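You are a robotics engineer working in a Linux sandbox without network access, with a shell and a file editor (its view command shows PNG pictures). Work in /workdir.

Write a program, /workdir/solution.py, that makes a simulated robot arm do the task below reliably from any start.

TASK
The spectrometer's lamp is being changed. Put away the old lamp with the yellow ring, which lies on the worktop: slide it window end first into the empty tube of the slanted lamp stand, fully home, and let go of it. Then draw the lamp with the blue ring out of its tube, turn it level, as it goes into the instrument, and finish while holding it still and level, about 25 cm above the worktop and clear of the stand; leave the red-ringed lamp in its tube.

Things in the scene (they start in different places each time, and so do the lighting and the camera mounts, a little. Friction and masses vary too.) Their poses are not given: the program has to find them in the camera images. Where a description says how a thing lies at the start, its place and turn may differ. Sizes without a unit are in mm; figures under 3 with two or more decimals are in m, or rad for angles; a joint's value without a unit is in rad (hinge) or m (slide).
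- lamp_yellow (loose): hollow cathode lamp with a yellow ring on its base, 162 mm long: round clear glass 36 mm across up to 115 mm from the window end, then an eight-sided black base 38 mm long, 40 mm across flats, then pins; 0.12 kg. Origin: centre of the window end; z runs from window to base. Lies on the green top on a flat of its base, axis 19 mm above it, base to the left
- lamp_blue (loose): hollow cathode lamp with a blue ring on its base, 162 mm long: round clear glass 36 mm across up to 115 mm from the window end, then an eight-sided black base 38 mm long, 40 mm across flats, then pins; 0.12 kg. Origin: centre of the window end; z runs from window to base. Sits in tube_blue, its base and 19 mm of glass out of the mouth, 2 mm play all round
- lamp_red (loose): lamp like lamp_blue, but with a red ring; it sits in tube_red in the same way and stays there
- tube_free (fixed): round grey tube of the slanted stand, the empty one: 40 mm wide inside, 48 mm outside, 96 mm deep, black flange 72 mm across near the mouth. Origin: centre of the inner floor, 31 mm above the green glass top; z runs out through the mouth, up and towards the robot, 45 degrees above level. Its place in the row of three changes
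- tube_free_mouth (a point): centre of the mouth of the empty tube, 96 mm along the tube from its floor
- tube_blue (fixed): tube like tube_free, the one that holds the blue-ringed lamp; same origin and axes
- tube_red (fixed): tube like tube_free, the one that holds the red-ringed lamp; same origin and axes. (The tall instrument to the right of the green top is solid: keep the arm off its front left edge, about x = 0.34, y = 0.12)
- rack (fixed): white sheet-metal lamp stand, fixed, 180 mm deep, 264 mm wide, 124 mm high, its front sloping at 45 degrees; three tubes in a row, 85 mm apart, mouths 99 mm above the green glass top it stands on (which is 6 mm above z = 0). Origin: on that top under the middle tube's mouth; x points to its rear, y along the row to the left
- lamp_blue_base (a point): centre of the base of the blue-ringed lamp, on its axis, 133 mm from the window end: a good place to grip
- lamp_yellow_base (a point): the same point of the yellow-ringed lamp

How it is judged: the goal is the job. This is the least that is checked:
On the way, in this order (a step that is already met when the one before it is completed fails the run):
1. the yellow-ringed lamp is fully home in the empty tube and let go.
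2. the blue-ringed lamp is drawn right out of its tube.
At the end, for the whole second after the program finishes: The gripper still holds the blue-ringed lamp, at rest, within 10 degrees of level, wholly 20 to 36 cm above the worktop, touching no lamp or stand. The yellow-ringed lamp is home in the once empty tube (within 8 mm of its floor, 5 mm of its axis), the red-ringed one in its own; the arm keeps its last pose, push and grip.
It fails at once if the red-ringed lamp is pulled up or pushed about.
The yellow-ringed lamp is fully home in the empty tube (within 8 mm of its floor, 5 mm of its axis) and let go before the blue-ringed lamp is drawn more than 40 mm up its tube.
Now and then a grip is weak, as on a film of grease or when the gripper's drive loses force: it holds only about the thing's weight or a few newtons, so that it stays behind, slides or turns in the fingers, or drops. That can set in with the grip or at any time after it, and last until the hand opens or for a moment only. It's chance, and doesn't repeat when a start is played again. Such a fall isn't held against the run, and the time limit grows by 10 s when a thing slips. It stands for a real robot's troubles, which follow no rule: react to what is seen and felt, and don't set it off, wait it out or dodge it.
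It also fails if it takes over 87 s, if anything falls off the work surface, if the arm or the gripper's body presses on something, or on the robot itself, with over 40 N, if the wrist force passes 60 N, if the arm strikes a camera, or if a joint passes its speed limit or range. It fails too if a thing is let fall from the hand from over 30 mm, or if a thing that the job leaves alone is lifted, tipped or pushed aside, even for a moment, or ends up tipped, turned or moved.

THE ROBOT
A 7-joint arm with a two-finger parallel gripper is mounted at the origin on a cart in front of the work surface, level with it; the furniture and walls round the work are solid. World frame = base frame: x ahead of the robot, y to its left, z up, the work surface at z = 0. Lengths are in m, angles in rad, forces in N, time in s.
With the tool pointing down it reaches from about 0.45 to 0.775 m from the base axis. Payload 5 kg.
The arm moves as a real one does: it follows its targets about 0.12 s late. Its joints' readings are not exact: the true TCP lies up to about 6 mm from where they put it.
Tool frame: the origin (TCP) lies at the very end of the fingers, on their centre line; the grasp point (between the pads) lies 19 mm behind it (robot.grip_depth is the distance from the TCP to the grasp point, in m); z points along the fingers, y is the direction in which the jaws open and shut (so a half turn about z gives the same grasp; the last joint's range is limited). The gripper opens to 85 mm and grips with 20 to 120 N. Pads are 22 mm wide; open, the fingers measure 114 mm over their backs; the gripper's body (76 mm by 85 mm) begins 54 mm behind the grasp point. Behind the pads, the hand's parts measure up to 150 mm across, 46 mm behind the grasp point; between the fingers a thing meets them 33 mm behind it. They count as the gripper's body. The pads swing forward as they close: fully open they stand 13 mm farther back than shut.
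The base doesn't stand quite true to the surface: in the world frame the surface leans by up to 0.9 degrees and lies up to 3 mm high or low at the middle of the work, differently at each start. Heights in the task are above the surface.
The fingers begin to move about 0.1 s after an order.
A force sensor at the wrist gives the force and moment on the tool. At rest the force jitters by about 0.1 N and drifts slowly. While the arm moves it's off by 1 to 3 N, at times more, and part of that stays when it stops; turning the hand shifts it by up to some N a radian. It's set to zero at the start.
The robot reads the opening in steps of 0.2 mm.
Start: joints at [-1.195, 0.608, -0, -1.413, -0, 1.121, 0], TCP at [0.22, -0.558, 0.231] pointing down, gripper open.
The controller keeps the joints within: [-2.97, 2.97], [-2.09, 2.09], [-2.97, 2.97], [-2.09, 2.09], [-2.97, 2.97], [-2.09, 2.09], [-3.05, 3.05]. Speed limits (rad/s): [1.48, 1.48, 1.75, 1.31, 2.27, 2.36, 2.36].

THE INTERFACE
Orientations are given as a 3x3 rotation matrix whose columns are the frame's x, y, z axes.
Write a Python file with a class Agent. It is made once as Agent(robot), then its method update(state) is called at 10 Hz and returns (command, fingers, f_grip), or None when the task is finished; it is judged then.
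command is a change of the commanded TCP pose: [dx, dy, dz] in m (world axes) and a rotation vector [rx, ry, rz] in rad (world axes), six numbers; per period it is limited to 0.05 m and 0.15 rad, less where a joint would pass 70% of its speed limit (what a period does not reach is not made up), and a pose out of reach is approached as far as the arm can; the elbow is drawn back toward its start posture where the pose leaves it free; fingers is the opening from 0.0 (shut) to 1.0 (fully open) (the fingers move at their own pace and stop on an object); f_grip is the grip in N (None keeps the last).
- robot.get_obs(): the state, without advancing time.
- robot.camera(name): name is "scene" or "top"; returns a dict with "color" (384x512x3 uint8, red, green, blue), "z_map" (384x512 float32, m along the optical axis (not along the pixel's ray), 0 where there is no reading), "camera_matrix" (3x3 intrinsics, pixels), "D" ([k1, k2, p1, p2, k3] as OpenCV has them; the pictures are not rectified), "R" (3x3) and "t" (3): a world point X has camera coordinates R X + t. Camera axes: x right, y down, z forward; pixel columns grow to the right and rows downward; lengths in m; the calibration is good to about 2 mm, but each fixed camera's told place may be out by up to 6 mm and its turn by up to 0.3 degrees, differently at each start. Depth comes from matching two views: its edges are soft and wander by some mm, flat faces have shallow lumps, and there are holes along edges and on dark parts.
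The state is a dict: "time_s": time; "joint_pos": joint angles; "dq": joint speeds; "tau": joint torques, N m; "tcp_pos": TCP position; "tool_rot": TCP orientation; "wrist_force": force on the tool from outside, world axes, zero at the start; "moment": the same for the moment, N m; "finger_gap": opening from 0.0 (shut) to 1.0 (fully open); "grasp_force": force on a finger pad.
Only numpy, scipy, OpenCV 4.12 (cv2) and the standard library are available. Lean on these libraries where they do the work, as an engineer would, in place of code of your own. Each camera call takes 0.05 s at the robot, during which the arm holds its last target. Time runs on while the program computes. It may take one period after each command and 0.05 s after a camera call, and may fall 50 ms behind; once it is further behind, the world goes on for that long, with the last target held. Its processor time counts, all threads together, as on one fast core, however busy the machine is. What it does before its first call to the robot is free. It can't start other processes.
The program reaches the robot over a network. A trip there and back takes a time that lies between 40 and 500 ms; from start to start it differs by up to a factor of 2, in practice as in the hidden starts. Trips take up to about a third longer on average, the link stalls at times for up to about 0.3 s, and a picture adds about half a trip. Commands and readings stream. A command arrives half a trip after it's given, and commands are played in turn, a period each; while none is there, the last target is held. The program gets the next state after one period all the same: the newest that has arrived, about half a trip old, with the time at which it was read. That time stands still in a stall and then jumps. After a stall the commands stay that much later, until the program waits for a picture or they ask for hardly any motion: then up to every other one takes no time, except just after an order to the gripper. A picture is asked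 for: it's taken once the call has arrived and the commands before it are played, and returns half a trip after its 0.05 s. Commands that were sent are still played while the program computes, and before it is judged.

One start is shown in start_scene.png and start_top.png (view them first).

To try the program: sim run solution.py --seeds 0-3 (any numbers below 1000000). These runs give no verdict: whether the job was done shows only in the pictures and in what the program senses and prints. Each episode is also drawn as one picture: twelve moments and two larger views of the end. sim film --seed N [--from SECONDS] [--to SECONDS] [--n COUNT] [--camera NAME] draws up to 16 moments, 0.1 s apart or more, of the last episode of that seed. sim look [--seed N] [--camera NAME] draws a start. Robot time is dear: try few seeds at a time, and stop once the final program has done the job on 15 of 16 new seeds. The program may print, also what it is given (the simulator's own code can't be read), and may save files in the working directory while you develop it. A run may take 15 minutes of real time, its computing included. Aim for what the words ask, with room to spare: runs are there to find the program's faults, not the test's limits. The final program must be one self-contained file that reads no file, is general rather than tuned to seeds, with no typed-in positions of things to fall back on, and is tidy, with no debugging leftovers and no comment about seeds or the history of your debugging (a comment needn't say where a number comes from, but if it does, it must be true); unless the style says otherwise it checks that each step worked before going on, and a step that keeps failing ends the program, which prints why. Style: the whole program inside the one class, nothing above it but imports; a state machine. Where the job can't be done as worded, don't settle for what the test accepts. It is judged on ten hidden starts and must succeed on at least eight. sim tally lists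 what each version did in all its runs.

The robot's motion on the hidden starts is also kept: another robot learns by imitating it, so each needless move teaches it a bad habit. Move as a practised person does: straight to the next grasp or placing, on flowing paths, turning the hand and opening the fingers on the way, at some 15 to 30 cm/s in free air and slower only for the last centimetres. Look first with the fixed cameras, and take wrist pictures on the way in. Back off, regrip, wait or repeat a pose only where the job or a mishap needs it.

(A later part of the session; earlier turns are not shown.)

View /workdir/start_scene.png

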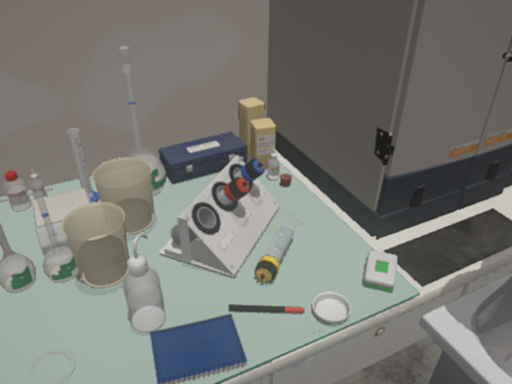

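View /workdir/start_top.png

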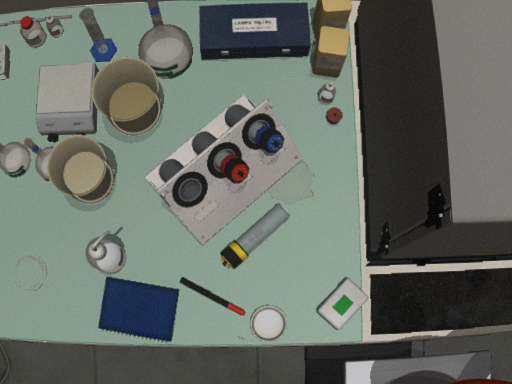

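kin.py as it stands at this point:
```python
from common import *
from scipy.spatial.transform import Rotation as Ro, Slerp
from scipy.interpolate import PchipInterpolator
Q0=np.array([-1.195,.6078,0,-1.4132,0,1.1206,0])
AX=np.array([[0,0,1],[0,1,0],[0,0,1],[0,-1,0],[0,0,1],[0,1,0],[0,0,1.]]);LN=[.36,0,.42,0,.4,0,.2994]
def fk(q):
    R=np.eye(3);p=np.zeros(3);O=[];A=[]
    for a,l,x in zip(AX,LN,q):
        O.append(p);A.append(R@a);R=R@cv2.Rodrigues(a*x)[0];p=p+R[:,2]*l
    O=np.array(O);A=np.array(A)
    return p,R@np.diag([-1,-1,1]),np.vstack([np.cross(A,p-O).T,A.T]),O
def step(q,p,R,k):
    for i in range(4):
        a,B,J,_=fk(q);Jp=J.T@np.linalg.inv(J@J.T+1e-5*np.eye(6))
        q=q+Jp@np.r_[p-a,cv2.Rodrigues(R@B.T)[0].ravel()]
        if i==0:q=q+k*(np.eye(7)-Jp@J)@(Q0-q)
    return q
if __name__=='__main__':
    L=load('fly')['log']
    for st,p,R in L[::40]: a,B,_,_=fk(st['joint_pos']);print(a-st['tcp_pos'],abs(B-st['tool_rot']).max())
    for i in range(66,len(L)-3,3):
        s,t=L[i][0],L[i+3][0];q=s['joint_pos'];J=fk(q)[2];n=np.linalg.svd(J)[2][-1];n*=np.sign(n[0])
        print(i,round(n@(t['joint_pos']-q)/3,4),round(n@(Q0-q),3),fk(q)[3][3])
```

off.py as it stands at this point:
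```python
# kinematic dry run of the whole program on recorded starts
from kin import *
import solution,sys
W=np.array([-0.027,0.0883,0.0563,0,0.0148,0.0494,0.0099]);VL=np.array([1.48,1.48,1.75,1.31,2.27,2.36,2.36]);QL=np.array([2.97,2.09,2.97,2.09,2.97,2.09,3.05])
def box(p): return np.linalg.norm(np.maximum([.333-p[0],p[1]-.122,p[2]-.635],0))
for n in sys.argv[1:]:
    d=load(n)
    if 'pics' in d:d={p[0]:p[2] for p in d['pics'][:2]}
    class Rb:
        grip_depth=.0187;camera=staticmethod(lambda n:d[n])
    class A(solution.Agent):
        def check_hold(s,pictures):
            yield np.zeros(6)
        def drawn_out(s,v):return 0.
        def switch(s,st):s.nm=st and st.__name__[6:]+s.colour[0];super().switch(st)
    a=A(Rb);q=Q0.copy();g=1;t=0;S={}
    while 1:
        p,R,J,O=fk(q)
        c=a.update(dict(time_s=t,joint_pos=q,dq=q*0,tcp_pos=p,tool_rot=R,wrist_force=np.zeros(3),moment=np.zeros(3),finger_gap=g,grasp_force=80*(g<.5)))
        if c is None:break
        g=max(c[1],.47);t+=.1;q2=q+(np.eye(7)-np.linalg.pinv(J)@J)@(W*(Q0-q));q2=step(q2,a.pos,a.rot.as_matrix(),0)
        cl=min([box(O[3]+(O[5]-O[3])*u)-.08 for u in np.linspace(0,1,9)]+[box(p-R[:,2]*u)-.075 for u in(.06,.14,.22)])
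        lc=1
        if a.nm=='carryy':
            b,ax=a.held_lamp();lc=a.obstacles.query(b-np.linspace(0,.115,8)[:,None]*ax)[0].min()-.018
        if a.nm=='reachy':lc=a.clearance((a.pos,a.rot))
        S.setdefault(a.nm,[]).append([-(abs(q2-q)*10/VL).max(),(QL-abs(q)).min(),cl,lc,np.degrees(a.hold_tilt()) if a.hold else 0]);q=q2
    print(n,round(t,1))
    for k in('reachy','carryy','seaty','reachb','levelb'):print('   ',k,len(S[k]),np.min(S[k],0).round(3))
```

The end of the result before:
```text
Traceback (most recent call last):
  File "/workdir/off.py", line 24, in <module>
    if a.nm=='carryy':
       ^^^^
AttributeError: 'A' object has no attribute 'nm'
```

```bash
cd /workdir; sed -i 's/a=A(Rb);/a=A(Rb);a.nm="look";/' off.py; python3 off.py s{0..7} | grep -v 'SEAT\|DRAWN\|Done'
```

```text
s0 17.7
    reachy 68 [-1.087  0.259  0.032  0.044  0.   ]
    carryy 28 [-0.513  0.378  0.021  0.025 30.   ]
    seaty 22 [-0.161  0.711  0.045  1.    30.   ]
    reachb 17 [-0.615  0.369  0.054  1.    30.   ]
    levelb 22 [-0.678  0.108  0.091  1.    25.   ]
s1 17.5
    reachy 65 [-0.349  0.01   0.007  0.038  0.   ]
    carryy 26 [-0.614  0.024  0.011  0.027  5.   ]
    seaty 22 [-0.291  0.085  0.088  1.     5.   ]
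    reachb 20 [-4.128 -0.39  -0.027  1.     5.   ]
    levelb 22 [-0.552 -0.673 -0.051  1.    27.5  ]
s2 17.4
    reachy 67 [-0.704  0.15   0.033  0.042  0.   ]
    carryy 27 [-0.634  0.139  0.032  0.025 30.   ]
    seaty 22 [-0.146  0.687  0.059  1.    30.   ]
    reachb 17 [-0.454  0.474  0.043  1.    30.   ]
    levelb 21 [-0.6    0.104 -0.021  1.    25.   ]
s3 18.1
    reachy 67 [-0.495  0.257  0.007  0.017  0.   ]
    carryy 34 [-0.463  0.27  -0.02   0.029 10.   ]
    seaty 22 [-0.23   0.277  0.022  1.    10.   ]
    reachb 17 [-1.448  0.061  0.032  1.    10.   ]
    levelb 21 [-0.565  0.101  0.05   1.    25.   ]
s4 18.1
    reachy 68 [-1.057  0.259  0.032  0.044  0.   ]
    carryy 29 [-0.463  0.447  0.062  0.024 30.   ]
    seaty 22 [-0.178  0.625  0.086  1.    30.   ]
    reachb 20 [-0.411  0.298  0.009  1.    30.   ]
    levelb 22 [-0.706  0.112 -0.041  1.    25.   ]
s5 17.3
    reachy 67 [-0.446  0.072  0.03   0.044  0.   ]
    carryy 25 [-0.64   0.116  0.027  0.022 30.   ]
    seaty 22 [-0.177  0.666  0.066  1.    30.   ]
    reachb 17 [-0.803  0.277  0.085  1.    30.   ]
    levelb 22 [-0.725  0.196  0.123  1.    25.   ]
s6 17.9
    reachy 67 [-1.14   0.259  0.032  0.049  0.   ]
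    carryy 31 [-0.491  0.256  0.028  0.026 30.   ]
    seaty 22 [-0.142  0.682  0.05   1.    30.   ]
    reachb 17 [-0.485  0.457  0.026  1.    30.   ]
    levelb 22 [-0.521  0.103 -0.05   1.    25.   ]
s7 17.7
    reachy 67 [-1.057  0.26   0.032  0.037  0.   ]
    carryy 30 [-0.539  0.258 -0.026  0.023 30.   ]
    seaty 22 [-0.152  0.733 -0.006  1.    30.   ]
    reachb 17 [-0.541  0.409  0.014  1.    30.   ]
    levelb 21 [-0.673  0.096  0.017  1.    22.5  ]
```

```bash
cd /workdir; sed -i 's/^        S.setdefault/        if len(sys.argv)==2 and round(t*10)%3==0:print(a.nm,p.round(2),q.round(2),O[3].round(2),(abs(q2-q)*10\/VL).max().round(2),round(cl,3))\n&/' off.py; python3 off.py s6;  cat > v.py <<'E'
from kin import *
L=load('fly')['log'];W=np.array([-0.027,0.0883,0.0563,0,0.0148,0.0494,0.0099]);q=Q0.copy()
for i,(st,p,R) in enumerate(L):
    J=fk(q)[2];q=step(q+(np.eye(7)-np.linalg.pinv(J)@J)@(W*(Q0-q)),st['tcp_pos'],st['tool_rot'],0)
    if i%8==0:print(i,q.round(2),st['joint_pos'].round(2),fk(st['joint_pos'])[3][3])
E
python3 v.py
```

```text
reachy [ 0.22 -0.55  0.23] [-1.19  0.6   0.   -1.42 -0.    1.12  0.  ] [ 0.09 -0.22  0.71] 0.15 0.033
reachy [ 0.22 -0.52  0.26] [-1.17  0.5   0.   -1.51 -0.    1.14  0.03] [ 0.08 -0.19  0.73] 0.34 0.033
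reachy [ 0.22 -0.46  0.3 ] [-1.13  0.35  0.01 -1.62 -0.    1.17  0.07] [ 0.06 -0.13  0.75] 0.33 0.033
reachy [ 0.22 -0.41  0.34] [-1.09  0.2   0.02 -1.7  -0.    1.23  0.12] [ 0.04 -0.08  0.77] 0.32 0.033
reachy [ 0.22 -0.35  0.38] [-1.05  0.06  0.04 -1.77 -0.    1.31  0.19] [ 0.01 -0.02  0.78] 0.31 0.038
reachy [ 0.22 -0.29  0.41] [-1.   -0.07  0.07 -1.81  0.    1.4   0.27] [-0.02  0.03  0.78] 0.29 0.037
reachy [ 0.22 -0.23  0.45] [-0.94 -0.2   0.11 -1.83  0.02  1.5   0.36] [-0.05  0.07  0.77] 0.26 0.037
reachy [ 0.22 -0.17  0.48] [-0.87 -0.3   0.16 -1.83  0.04  1.6   0.47] [-0.08  0.1   0.76] 0.21 0.037
reachy [ 0.22 -0.11  0.51] [-0.8  -0.39  0.23 -1.81  0.07  1.7   0.61] [-0.11  0.12  0.75] 0.22 0.036
reachy [ 0.22 -0.04  0.53] [-0.73 -0.45  0.31 -1.78  0.12  1.77  0.77] [-0.14  0.12  0.74] 0.26 0.036
reachy [0.22 0.02 0.54] [-0.64 -0.49  0.42 -1.75  0.16  1.82  0.96] [-0.16  0.12  0.73] 0.3 0.035
reachy [0.23 0.09 0.54] [-0.55 -0.49  0.56 -1.72  0.2   1.81  1.18] [-0.17  0.1   0.73] 0.33 0.033
reachy [0.23 0.16 0.52] [-0.47 -0.44  0.73 -1.7   0.2   1.75  1.42] [-0.16  0.08  0.74] 0.38 0.038
reachy [0.24 0.22 0.49] [-0.41 -0.33  0.95 -1.7   0.12  1.65  1.69] [-0.12  0.05  0.76] 0.51 0.069
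reachy [0.25 0.27 0.44] [-0.36 -0.08  1.27 -1.71 -0.11  1.55  2.06] [-0.03  0.01  0.78] 1.14 0.107
reachy [0.25 0.3  0.38] [ 0.    0.27  1.23 -1.72 -0.44  1.54  2.45] [0.11 0.   0.76] 0.74 0.118
reachy [0.26 0.33 0.32] [ 0.3   0.41  1.01 -1.73 -0.56  1.48  2.57] [0.16 0.05 0.75] 0.53 0.094
reachy [0.28 0.35 0.26] [ 0.51  0.52  0.8  -1.73 -0.63  1.4   2.63] [0.18 0.1  0.72] 0.4 0.081
reachy [0.29 0.36 0.19] [ 0.67  0.63  0.61 -1.72 -0.68  1.3   2.66] [0.19 0.15 0.7 ] 0.35 0.078
reachy [0.3  0.36 0.12] [ 0.79  0.73  0.43 -1.72 -0.7   1.19  2.68] [0.2  0.2  0.67] 0.31 0.082
reachy [0.32 0.34 0.06] [ 0.88  0.82  0.27 -1.73 -0.7   1.05  2.68] [0.2  0.24 0.65] 0.25 0.099
reachy [0.32 0.33 0.03] [ 0.94  0.86  0.16 -1.74 -0.66  0.95  2.65] [0.19 0.26 0.63] 0.18 0.119
gripy [0.33 0.33 0.02] [ 1.    0.88  0.07 -1.75 -0.61  0.9   2.61] [0.18 0.27 0.63] 0.14 0.137
carryy [0.33 0.33 0.02] [ 1.05  0.87 -0.   -1.75 -0.54  0.88  2.56] [0.16 0.28 0.63] 0.12 0.153
carryy [0.33 0.33 0.06] [ 1.08  0.79 -0.05 -1.77 -0.48  0.91  2.46] [0.14 0.26 0.66] 0.34 0.154
carryy [0.33 0.32 0.12] [ 1.06  0.63 -0.07 -1.81 -0.42  0.96  2.2 ] [0.12 0.22 0.7 ] 0.48 0.146
carryy [0.34 0.31 0.17] [ 1.01  0.52 -0.07 -1.83 -0.36  0.97  1.86] [0.11 0.18 0.73] 0.48 0.13
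carryy [0.34 0.31 0.19] [ 0.96  0.45 -0.08 -1.83 -0.28  0.98  1.52] [0.11 0.15 0.74] 0.49 0.11
carryy [0.35 0.3  0.21] [ 0.9   0.42 -0.09 -1.82 -0.19  1.01  1.17] [0.11 0.13 0.74] 0.48 0.089
carryy [0.36 0.29 0.22] [ 0.84  0.41 -0.1  -1.78 -0.1   1.06  0.83] [0.11 0.12 0.75] 0.46 0.068
carryy [0.37 0.29 0.23] [ 0.79  0.43 -0.11 -1.73 -0.03  1.13  0.51] [0.12 0.12 0.74] 0.43 0.05
carryy [0.38 0.28 0.23] [ 0.74  0.48 -0.12 -1.64  0.03  1.22  0.22] [0.14 0.13 0.73] 0.39 0.037
carryy [0.41 0.29 0.22] [ 0.7   0.58 -0.12 -1.52  0.06  1.3  -0.03] [0.18 0.15 0.71] 0.25 0.028
aimy [0.42 0.3  0.21] [ 0.72  0.64 -0.15 -1.46  0.09  1.31 -0.08] [0.19 0.17 0.7 ] 0.07 0.033
entery [0.42 0.3  0.2 ] [ 0.74  0.66 -0.19 -1.45  0.11  1.31 -0.1 ] [0.19 0.17 0.69] 0.08 0.037
entery [0.43 0.31 0.19] [ 0.76  0.69 -0.22 -1.43  0.13  1.31 -0.11] [0.19 0.18 0.68] 0.05 0.041
entery [0.43 0.31 0.19] [ 0.77  0.7  -0.24 -1.42  0.15  1.31 -0.12] [0.19 0.19 0.68] 0.05 0.045
entery [0.44 0.31 0.19] [ 0.79  0.72 -0.26 -1.41  0.17  1.31 -0.13] [0.19 0.2  0.68] 0.04 0.049
seaty [0.44 0.31 0.18] [ 0.8   0.74 -0.28 -1.39  0.18  1.31 -0.14] [0.2  0.2  0.67] 0.1 0.053
seaty [0.45 0.32 0.17] [ 0.8   0.78 -0.3  -1.35  0.2   1.31 -0.15] [0.21 0.21 0.66] 0.12 0.058
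seaty [0.46 0.33 0.15] [ 0.8   0.84 -0.3  -1.3   0.22  1.31 -0.16] [0.22 0.22 0.64] 0.13 0.062
seaty [0.48 0.34 0.14] [ 0.79  0.89 -0.31 -1.25  0.23  1.31 -0.16] [0.23 0.23 0.63] 0.14 0.065
seaty [0.48 0.35 0.13] [ 0.79  0.92 -0.31 -1.21  0.24  1.32 -0.16] [0.24 0.24 0.61] 0.03 0.067
seaty [0.49 0.35 0.12] [ 0.79  0.94 -0.31 -1.19  0.25  1.32 -0.16] [0.24 0.24 0.61] 0.03 0.068
seaty [0.49 0.35 0.12] [ 0.79  0.95 -0.31 -1.18  0.25  1.32 -0.16] [0.24 0.24 0.61] 0.03 0.068
SEAT None 0.1009999999998657
DRAWN 0.0
reachb [0.49 0.35 0.12] [ 0.79  0.95 -0.31 -1.17  0.25  1.32 -0.16] [0.24 0.24 0.6 ] 0.04 0.069
reachb [0.5  0.35 0.14] [ 0.78  0.94 -0.32 -1.13  0.25  1.37 -0.16] [0.24 0.24 0.61] 0.24 0.067
reachb [0.52 0.35 0.2 ] [ 0.75  0.93 -0.33 -1.    0.23  1.53 -0.16] [0.25 0.23 0.61] 0.49 0.057
reachb [0.55 0.31 0.2 ] [ 0.66  0.99 -0.33 -0.89  0.21  1.63 -0.22] [0.28 0.22 0.59] 0.28 0.03
reachb [0.54 0.29 0.15] [ 0.65  1.01 -0.32 -1.    0.2   1.51 -0.25] [0.28 0.22 0.58] 0.15 0.027
reachb [0.54 0.28 0.13] [ 0.65  1.01 -0.31 -1.04  0.2   1.47 -0.25] [0.28 0.22 0.58] 0.07 0.026
gripb [0.54 0.28 0.12] [ 0.65  1.02 -0.31 -1.06  0.19  1.45 -0.25] [0.28 0.22 0.58] 0.01 0.026
levelb [0.53 0.28 0.13] [ 0.65  1.   -0.3  -1.08  0.19  1.44 -0.25] [0.28 0.21 0.59] 0.13 0.026
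levelb [0.52 0.26 0.15] [ 0.66  0.92 -0.31 -1.17  0.18  1.43 -0.26] [0.26 0.21 0.61] 0.32 0.022
levelb [0.49 0.24 0.18] [ 0.68  0.81 -0.33 -1.28  0.16  1.42 -0.27] [0.24 0.19 0.65] 0.27 0.019
levelb [0.47 0.23 0.21] [ 0.7   0.68 -0.35 -1.42  0.15  1.37 -0.29] [0.2  0.17 0.69] 0.52 0.01
levelb [0.47 0.23 0.23] [ 0.73  0.51 -0.37 -1.62  0.18  1.11 -0.32] [0.15 0.14 0.73] 0.47 -0.012
levelb [0.47 0.23 0.24] [ 0.75  0.37 -0.39 -1.8   0.24  0.85 -0.38] [0.11 0.1  0.75] 0.45 -0.032
levelb [0.48 0.24 0.25] [ 0.74  0.27 -0.38 -1.96  0.35  0.59 -0.51] [0.08 0.08 0.77] 0.22 -0.049
Done: the yellow lamp is home and the blue lamp is held level.
s6 17.9
    reachy 67 [-1.14   0.259  0.032  0.049  0.   ]
    carryy 31 [-0.491  0.256  0.028  0.026 30.   ]
    seaty 22 [-0.142  0.682  0.05   1.    30.   ]
    reachb 17 [-0.485  0.457  0.026  1.    30.   ]
    levelb 22 [-0.521  0.103 -0.05   1.    25.   ]
0 [-1.19  0.61  0.   -1.41  0.    1.12  0.  ] [-1.2   0.61  0.   -1.41 -0.    1.12  0.  ] [ 0.088  -0.2231  0.7048]
8 [-1.18  0.51  0.   -1.49 -0.    1.13  0.01] [-1.18  0.51  0.   -1.49 -0.    1.13  0.01] [ 0.0785 -0.1912  0.7256]
16 [-1.1   0.11  0.03 -1.73 -0.    1.22  0.09] [-1.1   0.11  0.04 -1.73 -0.    1.22  0.09] [ 0.0206 -0.0408  0.7775]
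24 [-0.97 -0.28  0.12 -1.87  0.    1.4   0.27] [-0.99 -0.28  0.13 -1.87  0.01  1.4   0.27] [-0.0645  0.0973  0.7634]
32 [-0.8  -0.56  0.3  -1.85  0.05  1.63  0.58] [-0.8  -0.56  0.31 -1.85  0.05  1.63  0.58] [-0.1547  0.1602  0.7161]
40 [-0.61 -0.65  0.64 -1.81  0.12  1.7   1.05] [-0.61 -0.65  0.64 -1.81  0.12  1.7   1.05] [-0.2081  0.1444  0.695 ]
48 [-0.55 -0.48  1.17 -1.8   0.07  1.54  1.6 ] [-0.58 -0.51  1.17 -1.8   0.09  1.54  1.56] [-0.1712  0.1126  0.7266]
56 [-1.08 -0.65  1.83 -1.74  0.19  1.31  1.72] [-1.07 -0.69  1.79 -1.74  0.23  1.31  1.69] [-0.1283  0.2327  0.6852]
64 [-1.33 -1.04  2.05 -1.61  0.43  1.13  1.68] [-1.32 -1.06  2.03 -1.61  0.46  1.14  1.66] [-0.091   0.354   0.5669]
72 [-1.34 -1.11  2.05 -1.58  0.49  1.12  1.65] [-1.34 -1.12  2.03 -1.58  0.51  1.13  1.64] [-0.0877  0.3686  0.5412]
80 [-1.34 -1.13  2.03 -1.58  0.51  1.13  1.64] [-1.33 -1.14  2.01 -1.58  0.53  1.13  1.62] [-0.0911  0.3704  0.5357]
88 [-1.47 -0.94  2.1  -1.65  0.5   1.03  1.13] [-1.46 -0.94  2.09 -1.65  0.51  1.03  1.12] [-0.0371  0.3383  0.6062]
96 [-1.81 -0.8   2.23 -1.54  0.54  1.2   0.25] [-1.81 -0.8   2.22 -1.54  0.55  1.21  0.25] [0.071  0.2931 0.6524]
104 [-2.02 -0.89  2.22 -1.3   0.62  1.53 -0.31] [-2.02 -0.89  2.22 -1.3   0.62  1.53 -0.31] [0.1405 0.2947 0.6241]
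112 [-1.97 -0.95  2.1  -1.3   0.71  1.57 -0.37] [-1.97 -0.95  2.1  -1.3   0.71  1.57 -0.37] [0.1324 0.3148 0.6044]
120 [-1.96 -0.98  2.04 -1.29  0.76  1.6  -0.4 ] [-1.96 -0.99  2.02 -1.29  0.77  1.61 -0.41] [0.1327 0.3258 0.5894]
128 [-2.12 -1.07  2.02 -1.12  0.8   1.67 -0.45] [-2.11 -1.07  2.01 -1.12  0.82  1.68 -0.46] [0.191  0.3162 0.5599]
136 [-2.19 -1.12  1.98 -1.02  0.86  1.72 -0.48] [-2.19 -1.12  1.98 -1.02  0.86  1.72 -0.48] [0.2189 0.3091 0.5415]
```

```bash
cd /workdir; cat > v.py <<'E'
from kin import *
L=load('fly')['log'];M=np.array([0,1,1,1,1,1,0])
for i in range(8,len(L)-4,4):
    s,t=L[i][0],L[i+4][0];dt=t['time_s']-s['time_s']
    q=(s['joint_pos']+t['joint_pos'])/2;J=fk(q)[2];n=np.linalg.svd(J)[2][-1];n*=np.sign(-n[2])
    b=n@(t['joint_pos']-s['joint_pos'])/dt/10;a=n@(M*(Q0-q))
    print(i,round(dt,2),n.round(2),round(b,4),round(a,3),round(b/a,3),round(b/a*(n*n)@M,3))
E
python3 v.py
```

```text
8 0.41 [ 0.55 -0.   -0.73  0.    0.32 -0.   -0.25] 0.0005 0.008 0.061 0.039
12 0.38 [ 0.63 -0.   -0.74  0.    0.17 -0.   -0.15] 0.0013 0.019 0.067 0.039
16 0.46 [ 0.71  0.   -0.71 -0.   -0.    0.    0.  ] 0.003 0.041 0.072 0.036
20 0.37 [ 0.75  0.02 -0.62  0.   -0.15 -0.    0.16] 0.0059 0.078 0.076 0.031
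24 0.38 [ 0.77  0.05 -0.51  0.   -0.23 -0.    0.29] 0.0118 0.134 0.088 0.028
28 0.45 [ 0.78  0.1  -0.38  0.   -0.28 -0.02  0.4 ] 0.022 0.22 0.1 0.023
32 0.38 [ 0.76  0.16 -0.26 -0.   -0.3  -0.03  0.48] 0.0308 0.329 0.093 0.017
36 0.42 [ 0.72  0.26 -0.17 -0.   -0.32 -0.05  0.53] 0.0391 0.468 0.083 0.016
40 0.39 [ 0.65  0.37 -0.09 -0.   -0.36 -0.07  0.55] 0.0463 0.601 0.077 0.021
44 0.36 [-0.53 -0.47 -0.01 -0.    0.41  0.07 -0.57] -0.0526 -0.615 0.085 0.034
48 0.44 [-0.23 -0.54 -0.27  0.    0.49  0.06 -0.58] -0.0308 -0.308 0.1 0.061
52 0.42 [ 0.09 -0.48 -0.5   0.    0.5   0.08 -0.51] 0.0038 0.158 0.024 0.018
56 0.39 [ 0.18 -0.42 -0.53  0.    0.52  0.13 -0.47] 0.0108 0.235 0.046 0.035
60 0.4 [ 0.2  -0.39 -0.53  0.    0.56  0.17 -0.44] 0.0099 0.202 0.049 0.038
64 0.35 [ 0.21 -0.37 -0.52  0.    0.58  0.2  -0.42] 0.0079 0.16 0.049 0.038
68 0.47 [ 0.2  -0.37 -0.51  0.    0.59  0.21 -0.42] 0.0062 0.125 0.049 0.038
72 0.39 [ 0.2  -0.37 -0.51 -0.    0.59  0.21 -0.42] 0.0048 0.097 0.049 0.039
76 1.41 [ 0.2  -0.37 -0.51 -0.    0.58  0.22 -0.41] 0.0014 0.074 0.019 0.015
80 0.35 [ 0.2  -0.37 -0.51 -0.    0.58  0.22 -0.42] 0.0021 0.076 0.028 0.022
84 0.45 [ 0.22 -0.36 -0.52 -0.    0.58  0.21 -0.42] 0.0073 0.185 0.04 0.031
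88 0.41 [ 0.26 -0.33 -0.55 -0.    0.56  0.2  -0.41] 0.0175 0.395 0.044 0.034
92 0.38 [ 0.3  -0.31 -0.6  -0.    0.53  0.2  -0.38] 0.027 0.59 0.046 0.035
96 0.41 [ 0.31 -0.29 -0.64 -0.    0.5   0.21 -0.34] 0.0321 0.706 0.046 0.036
100 0.38 [ 0.29 -0.28 -0.67  0.    0.49  0.21 -0.32] 0.0317 0.701 0.045 0.037
104 0.42 [ 0.27 -0.3  -0.67  0.    0.5   0.23 -0.31] 0.0271 0.579 0.047 0.039
108 0.38 [ 0.24 -0.32 -0.66 -0.    0.5   0.25 -0.3 ] 0.0202 0.439 0.046 0.039
112 1.37 [ 0.22 -0.34 -0.65 -0.    0.5   0.27 -0.3 ] 0.0069 0.311 0.022 0.019
116 0.45 [ 0.21 -0.35 -0.64 -0.    0.51  0.28 -0.29] 0.0042 0.229 0.018 0.016
120 0.42 [ 0.19 -0.34 -0.65 -0.    0.52  0.28 -0.28] 0.0082 0.207 0.039 0.035
124 0.4 [ 0.18 -0.33 -0.66  0.    0.53  0.27 -0.27] 0.0082 0.197 0.042 0.037
128 0.4 [ 0.16 -0.31 -0.67 -0.    0.55  0.27 -0.24] 0.0082 0.195 0.042 0.038
132 0.4 [ 0.15 -0.3  -0.67  0.    0.56  0.26 -0.23] 0.0074 0.175 0.043 0.039
```

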